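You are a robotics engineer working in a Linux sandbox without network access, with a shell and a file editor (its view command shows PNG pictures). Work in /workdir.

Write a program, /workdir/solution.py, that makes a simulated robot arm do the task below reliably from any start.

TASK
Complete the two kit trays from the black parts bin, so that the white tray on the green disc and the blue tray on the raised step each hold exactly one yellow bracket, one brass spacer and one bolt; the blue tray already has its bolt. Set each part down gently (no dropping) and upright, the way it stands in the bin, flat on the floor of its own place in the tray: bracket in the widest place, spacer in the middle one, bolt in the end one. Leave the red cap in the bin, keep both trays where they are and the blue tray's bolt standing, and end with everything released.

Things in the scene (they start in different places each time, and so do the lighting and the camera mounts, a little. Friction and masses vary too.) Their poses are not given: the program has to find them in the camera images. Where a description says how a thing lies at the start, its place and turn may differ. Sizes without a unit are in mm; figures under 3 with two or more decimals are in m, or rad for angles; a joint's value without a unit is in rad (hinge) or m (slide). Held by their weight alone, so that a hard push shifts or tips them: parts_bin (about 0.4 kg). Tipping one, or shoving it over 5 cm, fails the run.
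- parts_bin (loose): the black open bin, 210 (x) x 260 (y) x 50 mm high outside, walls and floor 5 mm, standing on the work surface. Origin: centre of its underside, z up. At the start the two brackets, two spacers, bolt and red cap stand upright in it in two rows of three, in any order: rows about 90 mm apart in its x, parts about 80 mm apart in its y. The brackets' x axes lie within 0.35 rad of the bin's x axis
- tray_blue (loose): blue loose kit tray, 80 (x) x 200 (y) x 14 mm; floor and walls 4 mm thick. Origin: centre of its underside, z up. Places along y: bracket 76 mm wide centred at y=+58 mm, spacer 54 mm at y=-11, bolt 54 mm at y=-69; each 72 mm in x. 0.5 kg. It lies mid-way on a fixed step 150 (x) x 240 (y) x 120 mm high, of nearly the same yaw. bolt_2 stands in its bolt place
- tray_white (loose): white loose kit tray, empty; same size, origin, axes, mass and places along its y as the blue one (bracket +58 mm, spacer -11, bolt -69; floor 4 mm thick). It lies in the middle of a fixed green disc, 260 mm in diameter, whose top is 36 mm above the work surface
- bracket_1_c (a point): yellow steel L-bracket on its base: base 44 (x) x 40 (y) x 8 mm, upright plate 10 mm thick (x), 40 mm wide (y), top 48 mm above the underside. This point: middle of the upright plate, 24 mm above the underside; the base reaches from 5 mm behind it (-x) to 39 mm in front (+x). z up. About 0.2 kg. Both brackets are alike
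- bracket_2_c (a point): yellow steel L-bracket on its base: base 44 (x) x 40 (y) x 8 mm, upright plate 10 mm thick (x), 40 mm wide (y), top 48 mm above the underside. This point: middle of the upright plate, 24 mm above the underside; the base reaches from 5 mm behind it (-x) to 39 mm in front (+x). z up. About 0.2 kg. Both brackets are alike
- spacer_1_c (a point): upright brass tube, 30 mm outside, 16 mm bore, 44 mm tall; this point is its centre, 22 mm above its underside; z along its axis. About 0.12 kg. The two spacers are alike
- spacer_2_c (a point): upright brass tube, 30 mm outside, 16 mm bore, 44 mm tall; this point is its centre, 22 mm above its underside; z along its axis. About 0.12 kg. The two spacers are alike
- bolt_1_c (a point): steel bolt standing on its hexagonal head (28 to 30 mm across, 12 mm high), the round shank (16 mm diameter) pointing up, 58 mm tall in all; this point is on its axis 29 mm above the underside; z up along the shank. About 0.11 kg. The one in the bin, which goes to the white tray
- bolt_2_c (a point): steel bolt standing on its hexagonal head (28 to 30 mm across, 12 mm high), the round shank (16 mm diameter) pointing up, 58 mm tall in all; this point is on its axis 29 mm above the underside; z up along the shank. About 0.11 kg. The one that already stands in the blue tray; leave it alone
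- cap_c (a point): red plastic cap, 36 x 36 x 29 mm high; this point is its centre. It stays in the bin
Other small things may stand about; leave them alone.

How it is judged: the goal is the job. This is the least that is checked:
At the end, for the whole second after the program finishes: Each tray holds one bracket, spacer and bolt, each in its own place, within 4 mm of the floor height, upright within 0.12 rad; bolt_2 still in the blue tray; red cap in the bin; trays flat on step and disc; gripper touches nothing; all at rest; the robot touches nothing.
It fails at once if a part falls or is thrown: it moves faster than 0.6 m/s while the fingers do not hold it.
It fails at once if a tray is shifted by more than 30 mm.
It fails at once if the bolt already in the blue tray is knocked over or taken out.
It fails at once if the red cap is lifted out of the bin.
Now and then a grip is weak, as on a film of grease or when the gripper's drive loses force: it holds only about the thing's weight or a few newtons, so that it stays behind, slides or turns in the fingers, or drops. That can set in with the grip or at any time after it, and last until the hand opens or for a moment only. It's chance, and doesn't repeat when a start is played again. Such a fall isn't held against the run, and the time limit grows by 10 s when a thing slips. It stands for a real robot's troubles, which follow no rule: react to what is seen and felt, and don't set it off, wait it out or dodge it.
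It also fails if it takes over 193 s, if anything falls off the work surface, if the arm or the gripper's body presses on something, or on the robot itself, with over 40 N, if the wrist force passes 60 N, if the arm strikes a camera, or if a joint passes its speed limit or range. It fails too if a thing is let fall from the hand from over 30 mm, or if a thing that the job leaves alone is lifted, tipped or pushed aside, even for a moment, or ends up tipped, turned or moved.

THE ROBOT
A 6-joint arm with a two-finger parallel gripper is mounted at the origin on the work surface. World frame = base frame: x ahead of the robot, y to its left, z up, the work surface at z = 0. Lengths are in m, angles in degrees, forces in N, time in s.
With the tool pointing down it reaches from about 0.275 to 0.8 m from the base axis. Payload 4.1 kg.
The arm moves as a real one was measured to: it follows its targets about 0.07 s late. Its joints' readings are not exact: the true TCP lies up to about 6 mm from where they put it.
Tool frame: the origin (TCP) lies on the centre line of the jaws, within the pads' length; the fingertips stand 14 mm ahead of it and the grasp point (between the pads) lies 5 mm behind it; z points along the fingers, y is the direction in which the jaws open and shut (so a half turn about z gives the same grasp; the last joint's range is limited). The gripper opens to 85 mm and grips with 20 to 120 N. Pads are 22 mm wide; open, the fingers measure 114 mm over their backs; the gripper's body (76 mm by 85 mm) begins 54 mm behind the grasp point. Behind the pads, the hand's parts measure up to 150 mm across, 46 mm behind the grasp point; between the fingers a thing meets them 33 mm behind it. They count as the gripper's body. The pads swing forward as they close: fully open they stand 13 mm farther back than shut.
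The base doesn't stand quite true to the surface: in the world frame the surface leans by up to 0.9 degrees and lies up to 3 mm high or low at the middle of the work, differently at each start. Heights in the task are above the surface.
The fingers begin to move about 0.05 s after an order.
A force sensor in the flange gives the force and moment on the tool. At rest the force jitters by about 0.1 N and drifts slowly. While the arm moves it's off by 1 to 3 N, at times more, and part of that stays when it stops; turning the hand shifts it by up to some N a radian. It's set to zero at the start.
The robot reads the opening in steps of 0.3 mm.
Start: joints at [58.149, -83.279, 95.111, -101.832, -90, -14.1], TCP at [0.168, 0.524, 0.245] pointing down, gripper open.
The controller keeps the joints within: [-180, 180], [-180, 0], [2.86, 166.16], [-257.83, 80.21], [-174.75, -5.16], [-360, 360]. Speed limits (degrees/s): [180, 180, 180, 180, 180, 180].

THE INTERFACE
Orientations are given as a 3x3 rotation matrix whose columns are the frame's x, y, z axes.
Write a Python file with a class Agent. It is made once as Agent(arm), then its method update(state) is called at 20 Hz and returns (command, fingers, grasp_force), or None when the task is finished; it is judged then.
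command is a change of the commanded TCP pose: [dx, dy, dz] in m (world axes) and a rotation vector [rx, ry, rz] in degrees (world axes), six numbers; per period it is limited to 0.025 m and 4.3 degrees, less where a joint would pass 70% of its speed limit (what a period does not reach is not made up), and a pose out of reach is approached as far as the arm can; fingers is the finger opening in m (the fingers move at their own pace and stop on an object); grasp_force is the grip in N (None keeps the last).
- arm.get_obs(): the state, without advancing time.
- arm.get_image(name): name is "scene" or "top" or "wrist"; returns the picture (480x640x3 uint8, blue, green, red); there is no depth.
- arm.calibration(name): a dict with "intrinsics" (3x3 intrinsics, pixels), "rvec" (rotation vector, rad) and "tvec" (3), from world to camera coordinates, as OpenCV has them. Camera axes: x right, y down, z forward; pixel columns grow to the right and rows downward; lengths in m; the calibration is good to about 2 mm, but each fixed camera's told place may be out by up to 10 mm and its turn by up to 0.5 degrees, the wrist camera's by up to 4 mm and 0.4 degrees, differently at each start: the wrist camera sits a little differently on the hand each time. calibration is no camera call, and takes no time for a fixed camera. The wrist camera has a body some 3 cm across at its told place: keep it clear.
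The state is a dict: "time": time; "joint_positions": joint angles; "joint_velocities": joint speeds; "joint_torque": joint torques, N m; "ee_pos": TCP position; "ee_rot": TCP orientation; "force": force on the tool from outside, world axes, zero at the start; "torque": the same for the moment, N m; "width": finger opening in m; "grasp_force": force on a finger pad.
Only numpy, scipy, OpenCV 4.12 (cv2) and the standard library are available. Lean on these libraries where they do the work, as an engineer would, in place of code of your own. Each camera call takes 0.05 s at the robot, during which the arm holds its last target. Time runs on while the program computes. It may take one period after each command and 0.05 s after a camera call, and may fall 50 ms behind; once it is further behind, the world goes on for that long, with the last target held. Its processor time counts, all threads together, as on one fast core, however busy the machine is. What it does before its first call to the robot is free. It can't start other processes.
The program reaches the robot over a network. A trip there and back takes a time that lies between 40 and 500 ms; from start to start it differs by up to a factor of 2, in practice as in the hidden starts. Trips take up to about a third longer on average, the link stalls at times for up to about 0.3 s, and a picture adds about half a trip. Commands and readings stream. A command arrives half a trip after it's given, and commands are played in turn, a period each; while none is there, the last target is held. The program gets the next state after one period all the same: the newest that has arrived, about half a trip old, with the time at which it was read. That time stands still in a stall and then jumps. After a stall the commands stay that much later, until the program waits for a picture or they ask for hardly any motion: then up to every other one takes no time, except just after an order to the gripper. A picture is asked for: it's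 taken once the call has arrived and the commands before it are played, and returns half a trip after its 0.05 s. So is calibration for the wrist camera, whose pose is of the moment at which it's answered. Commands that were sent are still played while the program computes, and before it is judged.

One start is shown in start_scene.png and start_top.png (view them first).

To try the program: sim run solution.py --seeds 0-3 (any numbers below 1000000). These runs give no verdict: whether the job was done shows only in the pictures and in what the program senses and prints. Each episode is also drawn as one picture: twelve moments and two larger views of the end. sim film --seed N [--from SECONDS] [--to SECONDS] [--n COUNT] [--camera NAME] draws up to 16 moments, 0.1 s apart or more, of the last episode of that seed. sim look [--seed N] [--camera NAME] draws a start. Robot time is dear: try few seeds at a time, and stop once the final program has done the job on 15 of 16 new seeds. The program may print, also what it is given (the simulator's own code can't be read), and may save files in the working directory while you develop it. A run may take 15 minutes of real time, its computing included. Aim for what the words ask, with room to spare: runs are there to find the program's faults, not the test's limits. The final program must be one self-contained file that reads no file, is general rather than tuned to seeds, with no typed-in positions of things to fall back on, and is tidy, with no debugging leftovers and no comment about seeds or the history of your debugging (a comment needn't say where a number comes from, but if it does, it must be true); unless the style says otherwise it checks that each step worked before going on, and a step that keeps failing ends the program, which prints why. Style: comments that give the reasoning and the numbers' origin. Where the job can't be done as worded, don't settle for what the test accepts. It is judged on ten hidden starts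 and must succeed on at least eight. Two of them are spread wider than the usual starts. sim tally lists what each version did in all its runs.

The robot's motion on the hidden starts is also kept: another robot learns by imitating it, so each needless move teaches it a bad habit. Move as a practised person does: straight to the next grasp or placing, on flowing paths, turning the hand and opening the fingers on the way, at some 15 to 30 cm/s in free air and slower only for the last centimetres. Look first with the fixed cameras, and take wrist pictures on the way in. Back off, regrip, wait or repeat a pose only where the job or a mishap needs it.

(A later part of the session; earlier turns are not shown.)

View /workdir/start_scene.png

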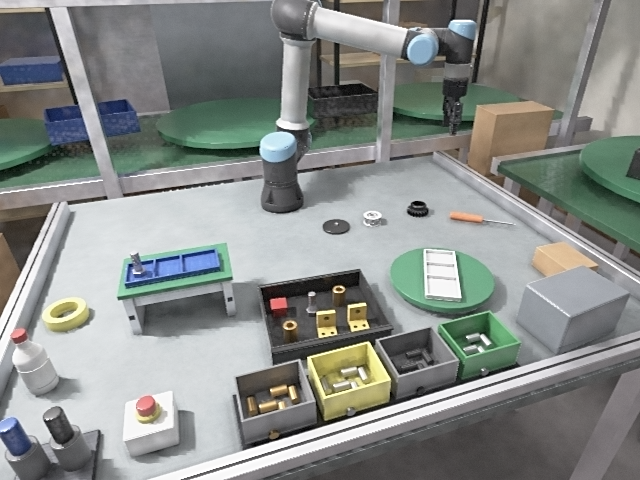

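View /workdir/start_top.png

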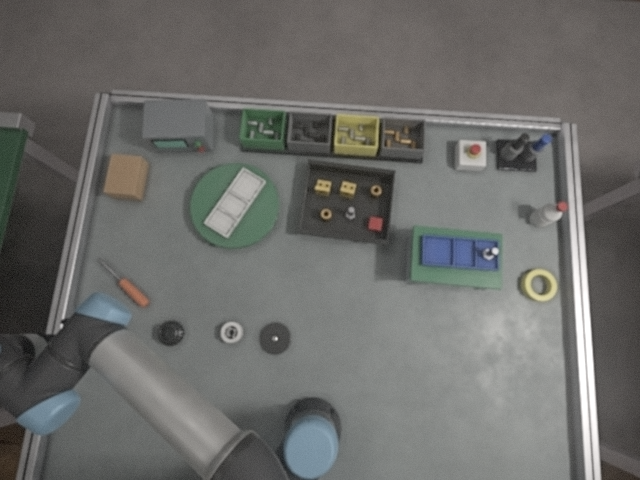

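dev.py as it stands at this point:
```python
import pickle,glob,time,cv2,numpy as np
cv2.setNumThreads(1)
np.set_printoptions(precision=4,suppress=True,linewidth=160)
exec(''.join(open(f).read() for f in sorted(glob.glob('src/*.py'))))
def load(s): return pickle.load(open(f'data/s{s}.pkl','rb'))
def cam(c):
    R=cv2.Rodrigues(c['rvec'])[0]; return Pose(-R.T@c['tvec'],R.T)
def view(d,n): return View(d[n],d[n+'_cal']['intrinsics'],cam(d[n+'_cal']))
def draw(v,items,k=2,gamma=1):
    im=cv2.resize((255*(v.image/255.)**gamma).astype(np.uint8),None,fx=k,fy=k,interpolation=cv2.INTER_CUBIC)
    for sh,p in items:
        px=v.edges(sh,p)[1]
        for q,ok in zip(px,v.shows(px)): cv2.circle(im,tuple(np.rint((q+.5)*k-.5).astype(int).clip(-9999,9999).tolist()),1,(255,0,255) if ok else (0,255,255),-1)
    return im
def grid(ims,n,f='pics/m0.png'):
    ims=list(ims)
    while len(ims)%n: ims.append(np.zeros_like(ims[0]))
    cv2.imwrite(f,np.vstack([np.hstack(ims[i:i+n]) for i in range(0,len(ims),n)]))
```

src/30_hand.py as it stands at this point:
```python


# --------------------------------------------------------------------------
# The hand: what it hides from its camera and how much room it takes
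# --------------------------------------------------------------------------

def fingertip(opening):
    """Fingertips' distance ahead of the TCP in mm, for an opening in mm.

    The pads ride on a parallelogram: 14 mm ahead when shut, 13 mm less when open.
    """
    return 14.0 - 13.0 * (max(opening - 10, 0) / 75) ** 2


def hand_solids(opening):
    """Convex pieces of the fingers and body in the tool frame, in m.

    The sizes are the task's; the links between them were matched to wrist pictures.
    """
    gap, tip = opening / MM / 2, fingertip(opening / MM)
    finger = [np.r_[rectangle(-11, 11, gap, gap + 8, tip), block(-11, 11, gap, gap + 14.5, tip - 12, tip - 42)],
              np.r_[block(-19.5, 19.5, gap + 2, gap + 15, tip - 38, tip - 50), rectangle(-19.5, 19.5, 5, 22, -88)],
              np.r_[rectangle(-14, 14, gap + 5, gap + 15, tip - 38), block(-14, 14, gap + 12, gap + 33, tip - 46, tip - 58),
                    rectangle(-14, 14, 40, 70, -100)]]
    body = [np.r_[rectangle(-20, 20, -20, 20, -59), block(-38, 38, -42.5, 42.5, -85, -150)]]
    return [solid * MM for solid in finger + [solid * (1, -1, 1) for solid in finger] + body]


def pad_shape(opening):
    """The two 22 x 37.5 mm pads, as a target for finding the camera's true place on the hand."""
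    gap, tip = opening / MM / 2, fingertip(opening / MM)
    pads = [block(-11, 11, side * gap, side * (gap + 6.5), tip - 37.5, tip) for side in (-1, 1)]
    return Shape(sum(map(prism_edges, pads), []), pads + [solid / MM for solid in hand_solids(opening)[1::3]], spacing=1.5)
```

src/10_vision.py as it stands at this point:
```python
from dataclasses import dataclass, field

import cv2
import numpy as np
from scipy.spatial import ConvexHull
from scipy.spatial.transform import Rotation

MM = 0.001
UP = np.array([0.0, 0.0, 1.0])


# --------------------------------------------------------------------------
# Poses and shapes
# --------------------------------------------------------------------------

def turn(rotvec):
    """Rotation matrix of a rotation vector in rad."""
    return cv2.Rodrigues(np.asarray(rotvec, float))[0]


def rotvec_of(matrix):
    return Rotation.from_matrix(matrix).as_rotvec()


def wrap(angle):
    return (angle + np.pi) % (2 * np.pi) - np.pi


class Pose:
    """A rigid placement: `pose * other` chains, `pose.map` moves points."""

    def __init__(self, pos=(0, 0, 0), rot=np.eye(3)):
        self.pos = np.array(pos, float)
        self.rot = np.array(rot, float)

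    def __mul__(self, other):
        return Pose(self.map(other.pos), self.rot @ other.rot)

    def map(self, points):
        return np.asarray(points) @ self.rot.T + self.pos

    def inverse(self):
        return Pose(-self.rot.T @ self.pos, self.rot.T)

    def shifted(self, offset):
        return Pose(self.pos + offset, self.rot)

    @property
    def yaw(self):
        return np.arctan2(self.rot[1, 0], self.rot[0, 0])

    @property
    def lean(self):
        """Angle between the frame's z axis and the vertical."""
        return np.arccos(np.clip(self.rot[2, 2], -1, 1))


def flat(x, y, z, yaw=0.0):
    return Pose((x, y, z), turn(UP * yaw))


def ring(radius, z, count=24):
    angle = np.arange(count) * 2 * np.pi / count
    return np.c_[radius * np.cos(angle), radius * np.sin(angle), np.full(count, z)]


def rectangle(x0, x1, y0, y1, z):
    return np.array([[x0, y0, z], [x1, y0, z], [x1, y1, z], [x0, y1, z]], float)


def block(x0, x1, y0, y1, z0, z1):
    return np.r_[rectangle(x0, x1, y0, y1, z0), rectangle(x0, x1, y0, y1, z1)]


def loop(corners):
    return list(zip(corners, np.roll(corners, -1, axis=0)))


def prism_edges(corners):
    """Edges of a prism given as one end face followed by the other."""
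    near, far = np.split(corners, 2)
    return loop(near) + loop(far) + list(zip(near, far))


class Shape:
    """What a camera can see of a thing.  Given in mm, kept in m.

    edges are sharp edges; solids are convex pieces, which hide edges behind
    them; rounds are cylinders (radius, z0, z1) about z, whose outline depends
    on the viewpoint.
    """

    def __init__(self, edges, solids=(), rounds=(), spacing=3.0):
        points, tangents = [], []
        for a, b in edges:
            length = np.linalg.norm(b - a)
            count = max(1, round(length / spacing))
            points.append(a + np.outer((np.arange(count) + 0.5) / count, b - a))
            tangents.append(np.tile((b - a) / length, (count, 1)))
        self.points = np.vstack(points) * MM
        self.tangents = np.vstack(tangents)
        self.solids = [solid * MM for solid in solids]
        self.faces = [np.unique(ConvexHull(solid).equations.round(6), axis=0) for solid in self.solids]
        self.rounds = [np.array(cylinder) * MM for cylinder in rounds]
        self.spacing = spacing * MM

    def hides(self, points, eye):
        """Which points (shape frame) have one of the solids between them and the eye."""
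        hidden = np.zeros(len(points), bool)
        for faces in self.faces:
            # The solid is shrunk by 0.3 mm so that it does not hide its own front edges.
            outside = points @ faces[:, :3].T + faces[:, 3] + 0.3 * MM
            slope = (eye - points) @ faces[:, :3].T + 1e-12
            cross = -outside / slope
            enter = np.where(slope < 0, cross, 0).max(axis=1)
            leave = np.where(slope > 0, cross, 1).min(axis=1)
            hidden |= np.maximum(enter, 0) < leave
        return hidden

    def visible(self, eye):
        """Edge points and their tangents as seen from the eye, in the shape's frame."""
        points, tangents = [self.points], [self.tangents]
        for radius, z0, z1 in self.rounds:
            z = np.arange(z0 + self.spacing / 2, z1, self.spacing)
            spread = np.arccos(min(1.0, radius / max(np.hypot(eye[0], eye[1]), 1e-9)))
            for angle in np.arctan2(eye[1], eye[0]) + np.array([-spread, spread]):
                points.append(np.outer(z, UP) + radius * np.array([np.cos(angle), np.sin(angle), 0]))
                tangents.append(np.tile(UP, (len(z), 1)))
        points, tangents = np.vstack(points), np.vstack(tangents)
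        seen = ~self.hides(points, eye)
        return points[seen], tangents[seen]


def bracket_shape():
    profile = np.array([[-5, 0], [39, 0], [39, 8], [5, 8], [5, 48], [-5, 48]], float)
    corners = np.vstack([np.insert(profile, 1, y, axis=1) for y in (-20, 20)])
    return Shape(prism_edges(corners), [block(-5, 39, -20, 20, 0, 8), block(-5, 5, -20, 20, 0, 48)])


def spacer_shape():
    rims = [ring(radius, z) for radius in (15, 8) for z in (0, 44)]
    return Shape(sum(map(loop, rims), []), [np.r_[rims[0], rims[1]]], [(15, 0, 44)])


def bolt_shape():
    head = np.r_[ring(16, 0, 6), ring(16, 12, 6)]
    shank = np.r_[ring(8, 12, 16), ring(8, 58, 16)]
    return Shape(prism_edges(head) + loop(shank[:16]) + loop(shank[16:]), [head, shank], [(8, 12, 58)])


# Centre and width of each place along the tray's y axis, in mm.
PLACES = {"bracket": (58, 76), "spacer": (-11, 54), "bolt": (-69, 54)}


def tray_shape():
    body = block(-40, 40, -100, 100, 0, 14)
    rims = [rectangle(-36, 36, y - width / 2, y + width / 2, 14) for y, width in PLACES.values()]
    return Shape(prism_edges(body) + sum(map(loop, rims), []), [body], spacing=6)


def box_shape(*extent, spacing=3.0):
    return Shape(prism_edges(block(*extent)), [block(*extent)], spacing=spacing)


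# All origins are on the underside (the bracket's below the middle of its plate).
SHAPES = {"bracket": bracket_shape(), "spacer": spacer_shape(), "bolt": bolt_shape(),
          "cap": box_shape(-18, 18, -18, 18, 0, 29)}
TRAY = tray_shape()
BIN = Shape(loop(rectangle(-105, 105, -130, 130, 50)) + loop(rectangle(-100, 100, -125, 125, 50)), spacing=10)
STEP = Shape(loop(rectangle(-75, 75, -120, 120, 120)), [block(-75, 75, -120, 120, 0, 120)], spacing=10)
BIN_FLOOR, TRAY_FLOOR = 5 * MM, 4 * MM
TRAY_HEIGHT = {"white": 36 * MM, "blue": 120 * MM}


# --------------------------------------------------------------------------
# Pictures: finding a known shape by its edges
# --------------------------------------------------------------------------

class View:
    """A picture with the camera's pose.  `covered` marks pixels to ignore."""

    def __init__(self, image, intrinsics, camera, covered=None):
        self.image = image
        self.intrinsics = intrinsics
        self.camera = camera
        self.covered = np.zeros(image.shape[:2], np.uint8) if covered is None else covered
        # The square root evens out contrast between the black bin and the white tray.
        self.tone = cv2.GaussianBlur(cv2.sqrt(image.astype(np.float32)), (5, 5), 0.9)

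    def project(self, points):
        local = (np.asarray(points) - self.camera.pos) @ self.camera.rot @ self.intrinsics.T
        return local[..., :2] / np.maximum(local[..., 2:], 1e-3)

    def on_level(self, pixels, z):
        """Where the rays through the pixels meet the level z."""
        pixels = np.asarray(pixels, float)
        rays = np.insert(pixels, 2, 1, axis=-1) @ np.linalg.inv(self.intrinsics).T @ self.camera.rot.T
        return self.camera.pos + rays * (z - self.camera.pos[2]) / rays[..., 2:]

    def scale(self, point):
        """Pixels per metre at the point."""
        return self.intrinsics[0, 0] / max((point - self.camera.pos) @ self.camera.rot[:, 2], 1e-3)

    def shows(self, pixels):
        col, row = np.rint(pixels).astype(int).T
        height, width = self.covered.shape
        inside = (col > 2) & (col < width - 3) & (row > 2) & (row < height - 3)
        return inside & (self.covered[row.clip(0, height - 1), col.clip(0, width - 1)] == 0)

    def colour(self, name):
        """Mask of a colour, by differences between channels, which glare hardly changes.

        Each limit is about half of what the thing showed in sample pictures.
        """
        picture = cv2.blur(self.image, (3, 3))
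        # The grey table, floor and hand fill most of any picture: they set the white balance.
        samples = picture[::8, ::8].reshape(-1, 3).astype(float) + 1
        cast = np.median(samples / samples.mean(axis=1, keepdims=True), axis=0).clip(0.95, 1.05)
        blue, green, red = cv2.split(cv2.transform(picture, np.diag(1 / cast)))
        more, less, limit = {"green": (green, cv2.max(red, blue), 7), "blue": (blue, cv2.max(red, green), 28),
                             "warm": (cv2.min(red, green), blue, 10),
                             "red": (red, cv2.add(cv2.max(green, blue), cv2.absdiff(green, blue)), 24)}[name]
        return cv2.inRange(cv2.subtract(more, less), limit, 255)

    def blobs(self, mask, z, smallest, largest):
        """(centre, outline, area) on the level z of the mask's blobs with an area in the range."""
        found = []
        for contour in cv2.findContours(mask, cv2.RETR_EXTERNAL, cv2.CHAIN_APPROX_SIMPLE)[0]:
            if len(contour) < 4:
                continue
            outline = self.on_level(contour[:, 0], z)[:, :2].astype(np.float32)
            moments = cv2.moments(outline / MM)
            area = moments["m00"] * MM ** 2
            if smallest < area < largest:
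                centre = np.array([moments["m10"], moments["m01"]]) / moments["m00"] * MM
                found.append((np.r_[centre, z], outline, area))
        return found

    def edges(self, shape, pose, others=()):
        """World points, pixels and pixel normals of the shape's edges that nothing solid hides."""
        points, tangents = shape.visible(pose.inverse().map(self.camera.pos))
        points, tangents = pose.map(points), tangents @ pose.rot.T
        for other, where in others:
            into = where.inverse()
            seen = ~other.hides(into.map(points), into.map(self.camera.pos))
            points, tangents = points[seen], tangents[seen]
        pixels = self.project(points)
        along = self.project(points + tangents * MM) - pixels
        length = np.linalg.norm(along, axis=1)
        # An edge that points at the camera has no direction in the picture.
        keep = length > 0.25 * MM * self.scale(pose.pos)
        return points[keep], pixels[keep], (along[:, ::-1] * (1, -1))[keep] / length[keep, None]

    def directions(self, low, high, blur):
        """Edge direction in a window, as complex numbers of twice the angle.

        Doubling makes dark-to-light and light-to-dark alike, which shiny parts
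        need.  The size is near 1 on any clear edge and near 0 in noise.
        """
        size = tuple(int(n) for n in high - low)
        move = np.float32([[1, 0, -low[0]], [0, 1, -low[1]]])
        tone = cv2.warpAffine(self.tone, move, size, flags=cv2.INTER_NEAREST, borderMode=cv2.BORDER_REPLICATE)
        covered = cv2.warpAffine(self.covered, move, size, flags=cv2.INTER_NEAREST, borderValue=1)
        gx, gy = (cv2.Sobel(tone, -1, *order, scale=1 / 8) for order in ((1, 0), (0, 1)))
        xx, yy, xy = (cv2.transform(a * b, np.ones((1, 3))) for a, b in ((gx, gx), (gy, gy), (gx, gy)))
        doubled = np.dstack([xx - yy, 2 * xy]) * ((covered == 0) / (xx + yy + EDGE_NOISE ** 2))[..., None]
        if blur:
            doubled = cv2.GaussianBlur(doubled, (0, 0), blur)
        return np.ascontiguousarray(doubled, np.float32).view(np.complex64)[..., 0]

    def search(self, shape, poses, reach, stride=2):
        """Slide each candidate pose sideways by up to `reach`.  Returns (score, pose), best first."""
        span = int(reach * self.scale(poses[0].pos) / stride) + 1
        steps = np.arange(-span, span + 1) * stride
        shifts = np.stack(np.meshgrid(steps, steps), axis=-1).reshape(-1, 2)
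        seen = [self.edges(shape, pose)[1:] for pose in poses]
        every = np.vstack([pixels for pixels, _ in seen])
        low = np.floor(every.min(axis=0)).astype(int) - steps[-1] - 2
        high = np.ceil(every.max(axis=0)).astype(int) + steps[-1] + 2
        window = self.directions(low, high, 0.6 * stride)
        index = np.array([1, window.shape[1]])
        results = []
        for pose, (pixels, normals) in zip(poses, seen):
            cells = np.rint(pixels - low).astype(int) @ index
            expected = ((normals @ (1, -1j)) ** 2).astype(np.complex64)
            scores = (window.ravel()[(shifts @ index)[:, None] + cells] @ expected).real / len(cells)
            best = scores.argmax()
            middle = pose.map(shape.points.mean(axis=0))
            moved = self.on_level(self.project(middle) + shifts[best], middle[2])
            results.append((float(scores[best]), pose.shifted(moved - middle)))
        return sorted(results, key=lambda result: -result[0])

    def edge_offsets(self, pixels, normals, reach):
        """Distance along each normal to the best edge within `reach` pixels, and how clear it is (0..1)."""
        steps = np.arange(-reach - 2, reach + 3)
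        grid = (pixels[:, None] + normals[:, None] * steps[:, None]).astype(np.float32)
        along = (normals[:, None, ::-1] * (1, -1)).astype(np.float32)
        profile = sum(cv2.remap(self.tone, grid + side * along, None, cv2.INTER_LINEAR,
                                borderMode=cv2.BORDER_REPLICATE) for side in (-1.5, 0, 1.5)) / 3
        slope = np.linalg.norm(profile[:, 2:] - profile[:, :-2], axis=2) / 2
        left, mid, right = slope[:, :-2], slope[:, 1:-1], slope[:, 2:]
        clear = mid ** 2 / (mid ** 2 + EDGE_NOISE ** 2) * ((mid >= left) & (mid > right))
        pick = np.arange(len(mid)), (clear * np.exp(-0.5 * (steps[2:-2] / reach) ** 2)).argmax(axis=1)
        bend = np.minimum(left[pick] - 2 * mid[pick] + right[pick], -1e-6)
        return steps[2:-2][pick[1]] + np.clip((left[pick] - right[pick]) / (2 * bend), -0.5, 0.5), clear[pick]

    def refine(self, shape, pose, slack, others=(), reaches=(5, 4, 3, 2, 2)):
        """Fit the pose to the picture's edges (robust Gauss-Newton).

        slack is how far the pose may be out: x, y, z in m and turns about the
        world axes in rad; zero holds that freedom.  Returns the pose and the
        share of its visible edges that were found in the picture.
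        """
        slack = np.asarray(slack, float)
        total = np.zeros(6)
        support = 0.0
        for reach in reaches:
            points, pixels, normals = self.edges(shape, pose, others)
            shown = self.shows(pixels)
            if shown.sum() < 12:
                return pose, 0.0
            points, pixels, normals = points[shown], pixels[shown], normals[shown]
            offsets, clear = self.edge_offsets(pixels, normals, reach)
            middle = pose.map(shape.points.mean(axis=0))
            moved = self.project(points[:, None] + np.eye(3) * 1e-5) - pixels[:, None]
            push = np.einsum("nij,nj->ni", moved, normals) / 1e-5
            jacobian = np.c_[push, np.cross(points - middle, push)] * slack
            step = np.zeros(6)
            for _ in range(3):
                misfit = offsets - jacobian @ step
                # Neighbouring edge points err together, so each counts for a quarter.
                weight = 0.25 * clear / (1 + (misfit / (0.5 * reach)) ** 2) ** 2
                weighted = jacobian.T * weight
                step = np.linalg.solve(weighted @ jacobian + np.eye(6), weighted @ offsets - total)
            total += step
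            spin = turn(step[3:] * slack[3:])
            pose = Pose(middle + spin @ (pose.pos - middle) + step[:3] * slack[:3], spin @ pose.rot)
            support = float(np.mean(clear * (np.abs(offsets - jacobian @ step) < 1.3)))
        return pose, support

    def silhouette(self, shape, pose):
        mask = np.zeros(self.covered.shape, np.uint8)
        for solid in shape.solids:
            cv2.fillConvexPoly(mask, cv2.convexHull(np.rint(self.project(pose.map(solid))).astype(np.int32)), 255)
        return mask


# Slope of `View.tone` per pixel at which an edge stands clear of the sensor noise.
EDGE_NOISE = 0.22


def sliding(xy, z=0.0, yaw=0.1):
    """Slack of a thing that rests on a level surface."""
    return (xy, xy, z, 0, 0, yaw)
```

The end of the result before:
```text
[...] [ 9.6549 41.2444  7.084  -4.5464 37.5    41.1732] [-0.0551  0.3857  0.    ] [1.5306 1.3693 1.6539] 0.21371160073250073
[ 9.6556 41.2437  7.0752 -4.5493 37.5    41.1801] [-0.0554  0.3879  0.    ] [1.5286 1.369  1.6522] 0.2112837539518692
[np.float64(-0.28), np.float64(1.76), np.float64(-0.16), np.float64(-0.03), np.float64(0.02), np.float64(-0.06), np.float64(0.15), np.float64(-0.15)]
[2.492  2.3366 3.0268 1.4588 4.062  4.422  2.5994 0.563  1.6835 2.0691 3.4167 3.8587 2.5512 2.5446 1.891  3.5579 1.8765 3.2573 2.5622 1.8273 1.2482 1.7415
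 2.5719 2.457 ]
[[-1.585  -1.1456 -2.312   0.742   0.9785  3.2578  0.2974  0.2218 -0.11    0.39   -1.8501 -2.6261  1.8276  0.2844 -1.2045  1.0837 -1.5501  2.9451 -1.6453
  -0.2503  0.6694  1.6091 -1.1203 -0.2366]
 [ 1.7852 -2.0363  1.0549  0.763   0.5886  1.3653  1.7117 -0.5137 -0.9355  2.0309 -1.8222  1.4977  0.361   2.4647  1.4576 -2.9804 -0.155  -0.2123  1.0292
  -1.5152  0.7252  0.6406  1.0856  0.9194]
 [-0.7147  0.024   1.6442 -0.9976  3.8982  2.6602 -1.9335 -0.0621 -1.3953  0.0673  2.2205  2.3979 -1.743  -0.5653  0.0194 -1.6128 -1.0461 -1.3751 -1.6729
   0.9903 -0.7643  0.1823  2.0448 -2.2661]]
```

```bash
cd /workdir; python3 - <<'E'
s=open('probe1_tail.py').read()
a=s.index("        todo=")
s=s[:a]+'''        p=tr['white'];y0=s.cmd.yaw
        for i,(dx,dy,h,yaw,w) in enumerate([(0,0,.2,0,.085),(.0,.07,.14,-.8,.085),(0,0,.1,-1.6,.06),(-.03,-.08,.15,-2.4,.04),(.0,0,.12,-3.14,.02),(0.05,0.06,.2,-3.14,0.0),(0,0,.075,-2.4,.085)]):
            s.open=w
            yield from s.go([],Pose(p.pos+(dx,dy,h),turn(UP*(y0+yaw))@DOWN))
            for _ in range(2): yield s.to(s.cmd)
            s.pic('w')
        pickle.dump(dict(top=im,top_cal=c,pics=s.pics,log=s.log),open('data/p2_%d.pkl'%round(b.pos[0]*1e4),'wb'))
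'''
open('probe2_tail.py','w').write(s)
E
cat src/*.py probe2_tail.py > probe2.py; sim run probe2.py --seeds 2,4,23 | grep -v '^    w'
cat > t4.py <<'E'
from dev import *
from scipy.optimize import least_squares
for f in sorted(glob.glob('data/p2_*')):
    d=pickle.load(open(f,'rb'));tr=find_trays(view(d,'top'))['white'];obs=[];ims=[]
    for p in d['pics'][1:]:
        st=p['state'];H=Pose(st['ee_pos'],st['ee_rot']);v=view(p,'wrist');M=H.inverse()*v.camera
        for so in hand_solids(st['width']): cv2.fillConvexPoly(v.covered,cv2.convexHull(v.project(H.map(so)).astype(np.int32)),1)
        q=v.search(TRAY,[Pose(tr.pos+UP*z,turn(UP*a)@tr.rot) for z in(-.006,0,.006) for a in (-.02,0,.02)],.025)[0][1]
        q,sup=v.refine(TRAY,q,(.005,.005,.005,.02,.02,.05));print(q.pos*1000,np.degrees(rotvec_of(q.rot@tr.rot.T)),round(sup,2))
        P,px,n=v.edges(TRAY,q);ok=v.shows(px);P,px,n=P[ok],px[ok],n[ok];o,c=v.edge_offsets(px,n,3)
        obs.append((H,q.inverse().map(P),px+o[:,None]*n,n,c));ims.append(draw(v,[(TRAY,q)],1))
    K=v.intrinsics
    for mode in (0,1):
      def res(x):
        m=M*Pose((0,0,0),turn(x[3:6]));m.pos=m.pos+x[:3]*MM;T=Pose(tr.pos+x[6:9]*MM,turn(x[9:12])@tr.rot);r=[]
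        for H,P,e,n,c in obs:
            L=((H*m).inverse()*T).map(P);u=L[:,:2]/L[:,2:];u=u*(1+mode*x[13]*(u**2).sum(1))[:,None]
            r.append((((u*K[0,0]*(1+mode*x[12])+K[:2,2]+mode*x[14:16])-e)*n).sum(1)*c)
        return np.concatenate(r)
      r=least_squares(res,np.zeros(16),loss='soft_l1',f_scale=.5,x_scale='jac');x=r.x
      print('mount',x[:3],np.degrees(x[3:6]),'tray',x[6:9],'f,k1,cx,cy',x[12:],np.median(np.abs(r.fun)),r.cost)
grid(ims[:6],3)
E
python3 t4.py
```

```text
seed 2: ran (11.67 s, 0.11 s of it while the program computed)
  peaks (forces smoothed over 0.04 s; joint_speed as a share of its limit): {'wrist_N': 3.09, 'joint_speed': 0.47}
  printed:
    start 0.0 0.375 [0.01182115 0.01869812 0.06042803] 0.085525 [ 0.18038459  0.08126133 -0.10321752]
seed 4: ran (11.1 s, 0.07 s of it while the program computed)
  peaks (forces smoothed over 0.04 s; joint_speed as a share of its limit): {'wrist_N': 2.96, 'joint_speed': 0.46}
  printed:
    start 0.0 0.25 [0.02916879 0.00466416 0.03441034] 0.085525 [0.08982325 0.03885928 0.01393372]
seed 23: ran (11.1 s, 0.07 s of it while the program computed)
  peaks (forces smoothed over 0.04 s; joint_speed as a share of its limit): {'wrist_N': 1.23, 'joint_speed': 0.45}
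  printed:
    start 0.0 0.3 [ 0.00965103 -0.02608938 -0.00720059] 0.085525 [ 0.05949585 -0.09264928  0.15137827]
seed 2 drawn, picture: /workdir/pics/film_32_2.png
seed 4 drawn, picture: /workdir/pics/film_32_4.png
seed 23 drawn, picture: /workdir/pics/film_32_23.png
3 run
[549.8093 355.2833  29.8867] [-0.1944  0.5489  1.3607] 0.97
[550.9849 355.9681  29.9152] [-0.09    0.6542  1.3218] 0.97
[550.441  356.5536  29.2601] [-0.1027  0.9546  1.3201] 0.83
[549.9645 358.057   29.7982] [0.0845 0.2158 1.3056] 0.96
[552.0077 357.0451  29.7516] [-0.2694  0.3173  1.3266] 0.94
[552.6645 356.4937  29.668 ] [-0.2898  0.2151  1.3705] 0.98
[551.4526 357.2147  29.6447] [-0.1352  0.6157  1.3721] 0.96
mount [ -0.493    1.5631 291.6741] [ 0.2785 -0.2288  0.7537] tray [   1.4226    6.0568 -298.5644] f,k1,cx,cy [0. 0. 0. 0.] 0.27912413740613407 130.35633878101308
mount [ -0.3385   1.3509 606.6328] [ 0.3059 -0.3744  0.7231] tray [   1.4417    6.0687 -614.3144] f,k1,cx,cy [ 0.0052 -0.0112 -1.4144 -0.0664] 0.26326135011780466 125.18860880908272
[394.4416 424.3904  33.6327] [-0.7723  0.4167  0.8702] 0.97
[392.9184 425.9881  32.038 ] [0.7274 0.9596 0.5684] 0.74
[392.5923 428.0764  33.4096] [-0.5849  0.783   0.8346] 0.89
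[392.7762 430.4932  32.9811] [-0.0616  0.1155  0.8608] 0.96
[395.7695 430.2057  33.7762] [-0.2373 -0.0437  0.8596] 0.97
[395.7191 430.0905  33.2276] [-0.2892  0.1782  0.8278] 0.98
[394.2211 429.7308  33.7565] [-0.3489  0.3139  0.8415] 0.96
mount [  0.9456   1.6978 668.7344] [ 0.3551 -0.4224  0.4019] tray [  -7.6768    6.3771 -671.6592] f,k1,cx,cy [0. 0. 0. 0.] 0.23097837679566827 143.97832086210178
mount [  0.8104   1.6612 705.4587] [ 0.1325 -0.0211  0.4147] tray [  -7.6895    6.3704 -707.6427] f,k1,cx,cy [-0.002  -0.016   2.8446  1.475 ] 0.2436837029705628 140.51458170895933
[465.1603 256.2109  32.723 ] [-0.4332  0.038   0.408 ] 0.97
[462.9952 257.5662  33.2205] [0.0135 0.0879 0.4041] 0.83
[461.8162 261.0051  32.7453] [0.4428 0.3852 0.2649] 0.98
[462.8734 265.2617  31.8804] [0.6335 0.3483 0.1973] 0.96
[466.8761 265.0056  32.8505] [0.8764 0.3247 0.2483] 0.98
[466.5602 264.3045  33.1391] [0.1079 0.3484 0.3324] 0.98
[463.938  264.0784  32.5115] [0.4291 0.4166 0.3123] 0.96
mount [  3.5668  -0.4805 916.8577] [ 0.1039 -0.0298  0.3086] tray [ -15.4889   -2.3327 -919.9671] f,k1,cx,cy [0. 0. 0. 0.] 0.3325089842629056 166.1386642772194
mount [   3.7779   -1.383  1420.7654] [-0.0214 -0.3389  0.1928] tray [  -15.406     -2.3137 -1425.8262] f,k1,cx,cy [ 0.0091 -0.007  -3.6838  1.5349] 0.3166281813352105 149.21748424755089
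```

```bash
cd /workdir; python3 - <<'E'
s=open('src/30_hand.py').read()
a=s.index("def hand_solids")
s=s[:a]+'''def hand_solids(opening):
    """Convex pieces of the fingers and body in the tool frame, in m.

    The main sizes are the task's; the links between them were matched to wrist pictures.
    """
    gap, tip = opening / MM / 2, fingertip(opening / MM)
    finger = [np.r_[rectangle(-11, 11, gap, gap + 8, tip), block(-11, 11, gap, gap + 14.5, tip - 12, tip - 42)],
              np.r_[block(-15, 15, gap + 1, gap + 14, tip - 39, tip - 50), rectangle(-19, 19, 7, 22, -84)],
              np.r_[rectangle(-12, 12, gap + 5, gap + 15, tip - 41), rectangle(-14, 14, 40, 70, -100),
                    block(-12, 12, gap + 12, gap + 33, tip - 48, tip - 58)]]
    body = [np.r_[rectangle(-14, 14, -20, 20, -70), block(-38, 38, -42.5, 42.5, -105, -120)]]
    return [solid * MM for solid in finger + [solid * (1, -1, 1) for solid in finger] + body]


def true_mount(view, told, opening):
    """Correct the camera's told place on the hand (out by up to 4 mm) by where it sees the open pads.

    The view's camera pose must be `told`, so that the picture is in the tool frame.
    """
    gap, tip = opening / MM / 2, fingertip(opening / MM)
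    # The pads' crisp edges, as measured in wrist pictures: 20 mm wide inside the rounding, 7.3 mm thick.
    edges = [((10, gap + 7.3, tip - 2), (10, gap + 7.3, tip - 30))]
    for side, length in ((-1, 34), (1, 20)):
        edges += [((10, side * (gap + 1), tip), (10, side * (gap + 6.3), tip)),
                  ((8, side * gap, tip), (-8, side * gap, tip)),
                  ((-10, side * gap, tip - 4), (-10, side * gap, tip - length))]
    pads = Shape(np.array(edges, float), spacing=1.0)
    guess = view.search(pads, [Pose(UP * z * MM) for z in (-4, -2, 0, 2, 4)], 7 * MM)[0][1]
    seen, support = view.refine(pads, guess, (3 * MM, 3 * MM, 3 * MM, 0, 0, 0), reaches=(4, 3, 2))
    return told.shifted(-seen.pos) if support > 0.5 and np.linalg.norm(seen.pos) < 9 * MM else told
'''
open('src/30_hand.py','w').write(s)
s=open('src/10_vision.py').read()
s=s.replace("BIN = Shape(loop(rectangle(-105, 105, -130, 130, 50)) + loop(rectangle(-100, 100, -125, 125, 50)), spacing=10)\n","BIN = bin_shape()\n")
s=s.replace("def box_shape(",'''def bin_shape():
    """The long walls carry an outward lip, 5 mm wide in the pictures."""
    walls = [block(side * 100, side * 105, -130, 130, 0, 50) for side in (-1, 1)]
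    walls += [block(-105, 105, side * 125, side * 130, 0, 50) for side in (-1, 1)]
    lips = [block(side * 100, side * 110, -130, 130, 46, 50) for side in (-1, 1)]
    edges = prism_edges(block(-100, 100, -125, 125, 5, 50)) + loop(rectangle(-110, 110, -130, 130, 50))
    return Shape(edges + loop(rectangle(-105, 105, -130, 130, 0)), walls + lips, spacing=12)


def box_shape(''')
open('src/10_vision.py','w').write(s)
E
cat > t5.py <<'E'
from dev import *
def wv(p,M=None):
    st=p['state'];H=Pose(st['ee_pos'],st['ee_rot']);v=view(p,'wrist')
    if M is None:
        told=H.inverse()*v.camera;v.camera=told;M=true_mount(v,told,st['width']);print('mount',(M.pos-told.pos)*1000);return M
    v.camera=H*M
    for so in hand_solids(st['width']): cv2.fillConvexPoly(v.covered,cv2.convexHull(v.project(H.map(so)).astype(np.int32)),1)
    return v
if __name__=='__main__':
  for s in (2,4,23,1,5,15): wv(load(s))
  ims=[]
  for f in sorted(glob.glob('data/p1_*')):
    d=pickle.load(open(f,'rb'));M=wv(d['pics'][0]);b0=find_bin(view(d,'top'));print('top bin',b0.pos*1000)
    for p in d['pics']:
        if p['tag']!='bin':continue
        v=wv(p,M);t=time.time()
        b=v.search(BIN,[Pose(b0.pos+UP*z,turn(UP*a)@b0.rot) for z in(-.005,0,.005) for a in (-.03,0,.03)],.03,3)[0][1]
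        b,sup=v.refine(BIN,b,sliding(.005,.005));print(' bin',b.pos*1000,round(np.degrees(b.yaw),1),round(sup,2),round(time.time()-t,3));items=[(BIN,b)]
        z=b.pos[2]+BIN_FLOOR
        for c,o,a in sorted(v.blobs(v.colour('warm'),z+.025,3e-4,5e-3),key=lambda x:x[0][1])+[(None,0,0)]:
            t=time.time()
            if c is None: R=[(*v.search(SHAPES['bolt'],[flat(*b.pos[:2],z,y) for y in(0,.5)],.1,3)[0],'bolt')]
            else: R=[(*v.search(SHAPES[k],[flat(*c[:2],z,y)*Pose((-dx,0,0)) for y in Y],.012)[0],k) for k,dx,Y in(('bracket',.011,np.arange(24)*np.pi/12),('spacer',0,[0]))]
            sc,q,k=max(R,key=lambda r:r[0]);t1=time.time()
            q,sup=v.refine(SHAPES[k],q,sliding(.004,.004,.2));items.append((SHAPES[k],q))
            print('   ',k,np.round([r[0] for r in R],2),q.pos*1000,round(np.degrees(q.yaw),1),round(sup,2),round(a*1e6),round(t1-t,3),round(time.time()-t1,3))
        im=draw(v,items,2);im[cv2.resize(v.covered,None,fx=2,fy=2)>0,1]+=40;ims.append(im)
  grid([i[:,:1100] for i in ims[4:8]],2)
E
python3 t5.py
```

```text
mount [ 5.0871 -0.1869 -1.0461]
mount [ 1.6246  0.2534 -3.177 ]
mount [ 2.8744 -0.0579  2.953 ]
mount [3.8843 3.0033 0.688 ]
mount [-0.7603 -0.5464 -2.0417]
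mount [1.4733 3.9851 2.3877]
mount [ 2.3644 -1.6462  1.2451]
top bin [416.6013 310.8025  -0.    ]
 bin [400.4919 308.1392  -3.2973] -2.8 0.7 0.027
    bracket [0.2  0.09] [427.8349 246.1404   0.4309] 76.2 0.34 366 0.009 0.003
    bracket [0.32 0.09] [442.9521 303.4295   2.0485] -82.1 0.22 3443 0.01 0.003
    spacer [0.26 0.71] [366.4474 370.4823  -0.1553] 0.0 0.54 1018 0.01 0.003
    bracket [0.78 0.25] [434.2373 383.2982  -0.3863] 16.3 0.95 1915 0.008 0.003
    bolt [0.33] [366.042  222.9962   1.1566] 6.3 0.67 0 0.01 0.003
 bin [397.3515 308.9884  -6.1728] -3.1 0.43 0.056
    spacer [0.22 0.69] [419.7527 234.6646  -0.9412] 0.0 0.69 1302 0.011 0.003
    bracket [0.58 0.21] [424.0136 300.1126  -0.8467] 5.9 0.92 2046 0.012 0.003
    spacer [0.26 0.64] [364.8341 369.804   -2.8528] 0.0 0.55 1155 0.012 0.003
    bracket [0.74 0.26] [433.7345 382.9538  -2.9376] 16.4 0.82 1814 0.012 0.003
    bolt [0.39] [358.6904 377.723   -1.128 ] 0.4 0.27 0 0.013 0.004
mount [1.4638 3.9761 2.4051]
top bin [ 445.6871 -361.7201   -0.    ]
 bin [ 449.0972 -358.284    -5.3356] -5.9 0.48 0.023
    bracket [0. 0.] [ 502.8371 -545.9194   -0.3356] 0.0 0.0 591 0.008 0.0
    bracket [0. 0.] [ 467.8577 -541.3715   -0.3356] 0.0 0.0 666 0.008 0.0
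    bracket [0.31 0.2 ] [ 476.0791 -429.2157    0.8992] -96.5 0.76 1294 0.009 0.004
    spacer [0.23 0.64] [ 399.0764 -354.0307   -3.5239] 0.0 0.59 1076 0.01 0.003
    bracket [0.56 0.33] [ 397.4535 -304.7757   -3.4481] 98.5 0.81 1978 0.01 0.003
    spacer [0.2  0.78] [ 474.4104 -290.2953    0.5526] 0.0 0.51 811 0.007 0.002
    bolt [0.49] [ 474.3647 -290.0955   -0.5381] 28.0 0.65 0 0.008 0.003
 bin [ 423.0871 -344.1826    4.2759] -4.8 0.3 0.043
    bracket [0.43 0.19] [ 459.4521 -437.7082    5.4973] -5.2 0.46 3093 0.011 0.003
    spacer [0.25 0.47] [ 402.4884 -353.7464    7.3123] 0.0 0.37 952 0.01 0.003
    bracket [0.39 0.18] [ 396.566  -307.0445    7.8856] 88.5 0.36 2754 0.012 0.003
    spacer [0.22 0.47] [ 472.6711 -291.9044    7.7017] -0.0 0.41 807 0.011 0.003
    bolt [0.38] [ 476.567  -285.2647    9.3597] 26.1 0.18 0 0.015 0.003
mount [ 4.631   2.7747 -1.6373]
top bin [497.6534 330.1352  -0.    ]
 bin [491.5311 332.096   -2.5867] -4.2 0.65 0.021
    bracket [0.3  0.11] [443.3964 211.521    2.4538] -117.3 0.46 364 0.008 0.003
    bracket [0.65 0.24] [423.1527 250.3671   2.3851] 11.0 0.75 3144 0.009 0.003
    spacer [0.15 0.22] [521.7493 258.4035   2.5083] 0.0 0.9 352 0.009 0.002
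    spacer [0.23 0.74] [536.8989 312.2934   1.0629] -0.0 0.67 1155 0.009 0.003
    bracket [0.64 0.24] [448.0534 351.8015   0.4264] -92.4 0.82 2117 0.009 0.003
    bolt [0.35] [538.4288 302.5785   2.9737] 16.7 0.43 0 0.007 0.003
 bin [490.0961 332.5375  -3.5   ] -3.6 0.56 0.033
    spacer [0.23 0.72] [520.1598 255.6754  -1.136 ] -0.0 0.63 1204 0.01 0.003
    bracket [0.32 0.15] [425.0017 250.1241   0.3498] 11.2 0.53 1837 0.01 0.003
    spacer [0.22 0.78] [537.0898 311.5235  -0.361 ] 0.0 0.73 911 0.01 0.002
    bracket [0.67 0.35] [448.0524 352.5878   1.6637] -92.7 0.82 2028 0.01 0.003
    bolt [0.45] [540.0072 307.6395   0.9785] -0.6 0.39 0 0.01 0.003
mount [ 4.3547 -1.038   1.6289]
top bin [511.6415 272.6001  -0.    ]
 bin [486.777  276.2689  -1.2994] -6.0 0.66 0.02
    bracket [0.23 0.2 ] [524.336 195.555   3.334] -97.6 0.64 598 0.009 0.003
    spacer [0.26 0.77] [433.3662 206.2461   3.1732] -0.0 0.87 1535 0.009 0.003
    bracket [0.29 0.12] [523.4499 214.1828   2.6241] -48.3 0.46 789 0.009 0.003
    bracket [0.54 0.2 ] [441.8199 288.6127   2.265 ] -95.4 0.85 2157 0.009 0.003
    spacer [0.23 0.86] [519.819  341.4709   1.9366] 0.0 0.79 861 0.008 0.003
    bolt [0.45] [518.7797 343.3431   3.4248] 30.0 0.47 0 0.008 0.003
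 bin [485.7289 277.0869  -2.3279] -5.4 0.54 0.036
    bracket [0.63 0.28] [520.4658 186.6389  -0.0999] 41.5 0.73 2636 0.011 0.003
    spacer [0.17 0.21] [431.6858 207.7407   2.2984] 0.0 0.63 891 0.01 0.002
    bracket [0.5  0.27] [441.2397 289.5467   2.0334] -96.1 0.77 2107 0.01 0.003
    spacer [0.24 0.73] [519.4854 342.5263   2.6628] -0.0 0.55 889 0.011 0.003
    bolt [0.44] [522.328  349.5951   1.776 ] 23.6 0.44 0 0.013 0.003
mount [1.8921 0.1426 1.8468]
top bin [607.9764  43.9426  -0.    ]
 bin [614.6987  55.382   -3.1136] 1.4 0.65 0.024
    bracket [0.51 0.25] [558.0744 -31.1702  -1.4479] 7.5 0.76 2519 0.012 0.004
    bracket [0.45 0.25] [662.2089   2.3295   1.7116] -78.5 0.55 2070 0.009 0.003
    spacer [0.22 0.75] [663.3236  52.5339  -0.8556] -0.0 0.69 883 0.009 0.003
    spacer [0.24 0.7 ] [561.6409 123.682   -0.365 ] -0.0 0.63 902 0.009 0.002
    bolt [0.6] [556.6591 129.361    1.0354] 29.0 0.38 0 0.007 0.004
 bin [615.9434  50.8161  -2.3577] 1.1 0.49 0.051
    bracket [0.49 0.25] [556.6432 -31.3385  -3.0346] 7.9 0.72 2387 0.01 0.003
    bracket [0.54 0.26] [648.0039 -16.9118  -2.4508] 5.9 0.86 1813 0.01 0.003
    spacer [0.19 0.65] [662.3739  52.0912   1.5758] -0.0 0.62 741 0.011 0.003
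    spacer [0.28 0.69] [561.8709 123.9408  -0.2895] 0.0 0.69 1138 0.011 0.003
    bolt [0.55] [667.8253  53.1754   3.0728] 28.1 0.47 0 0.011 0.003
```

View /workdir/pics/m0.png

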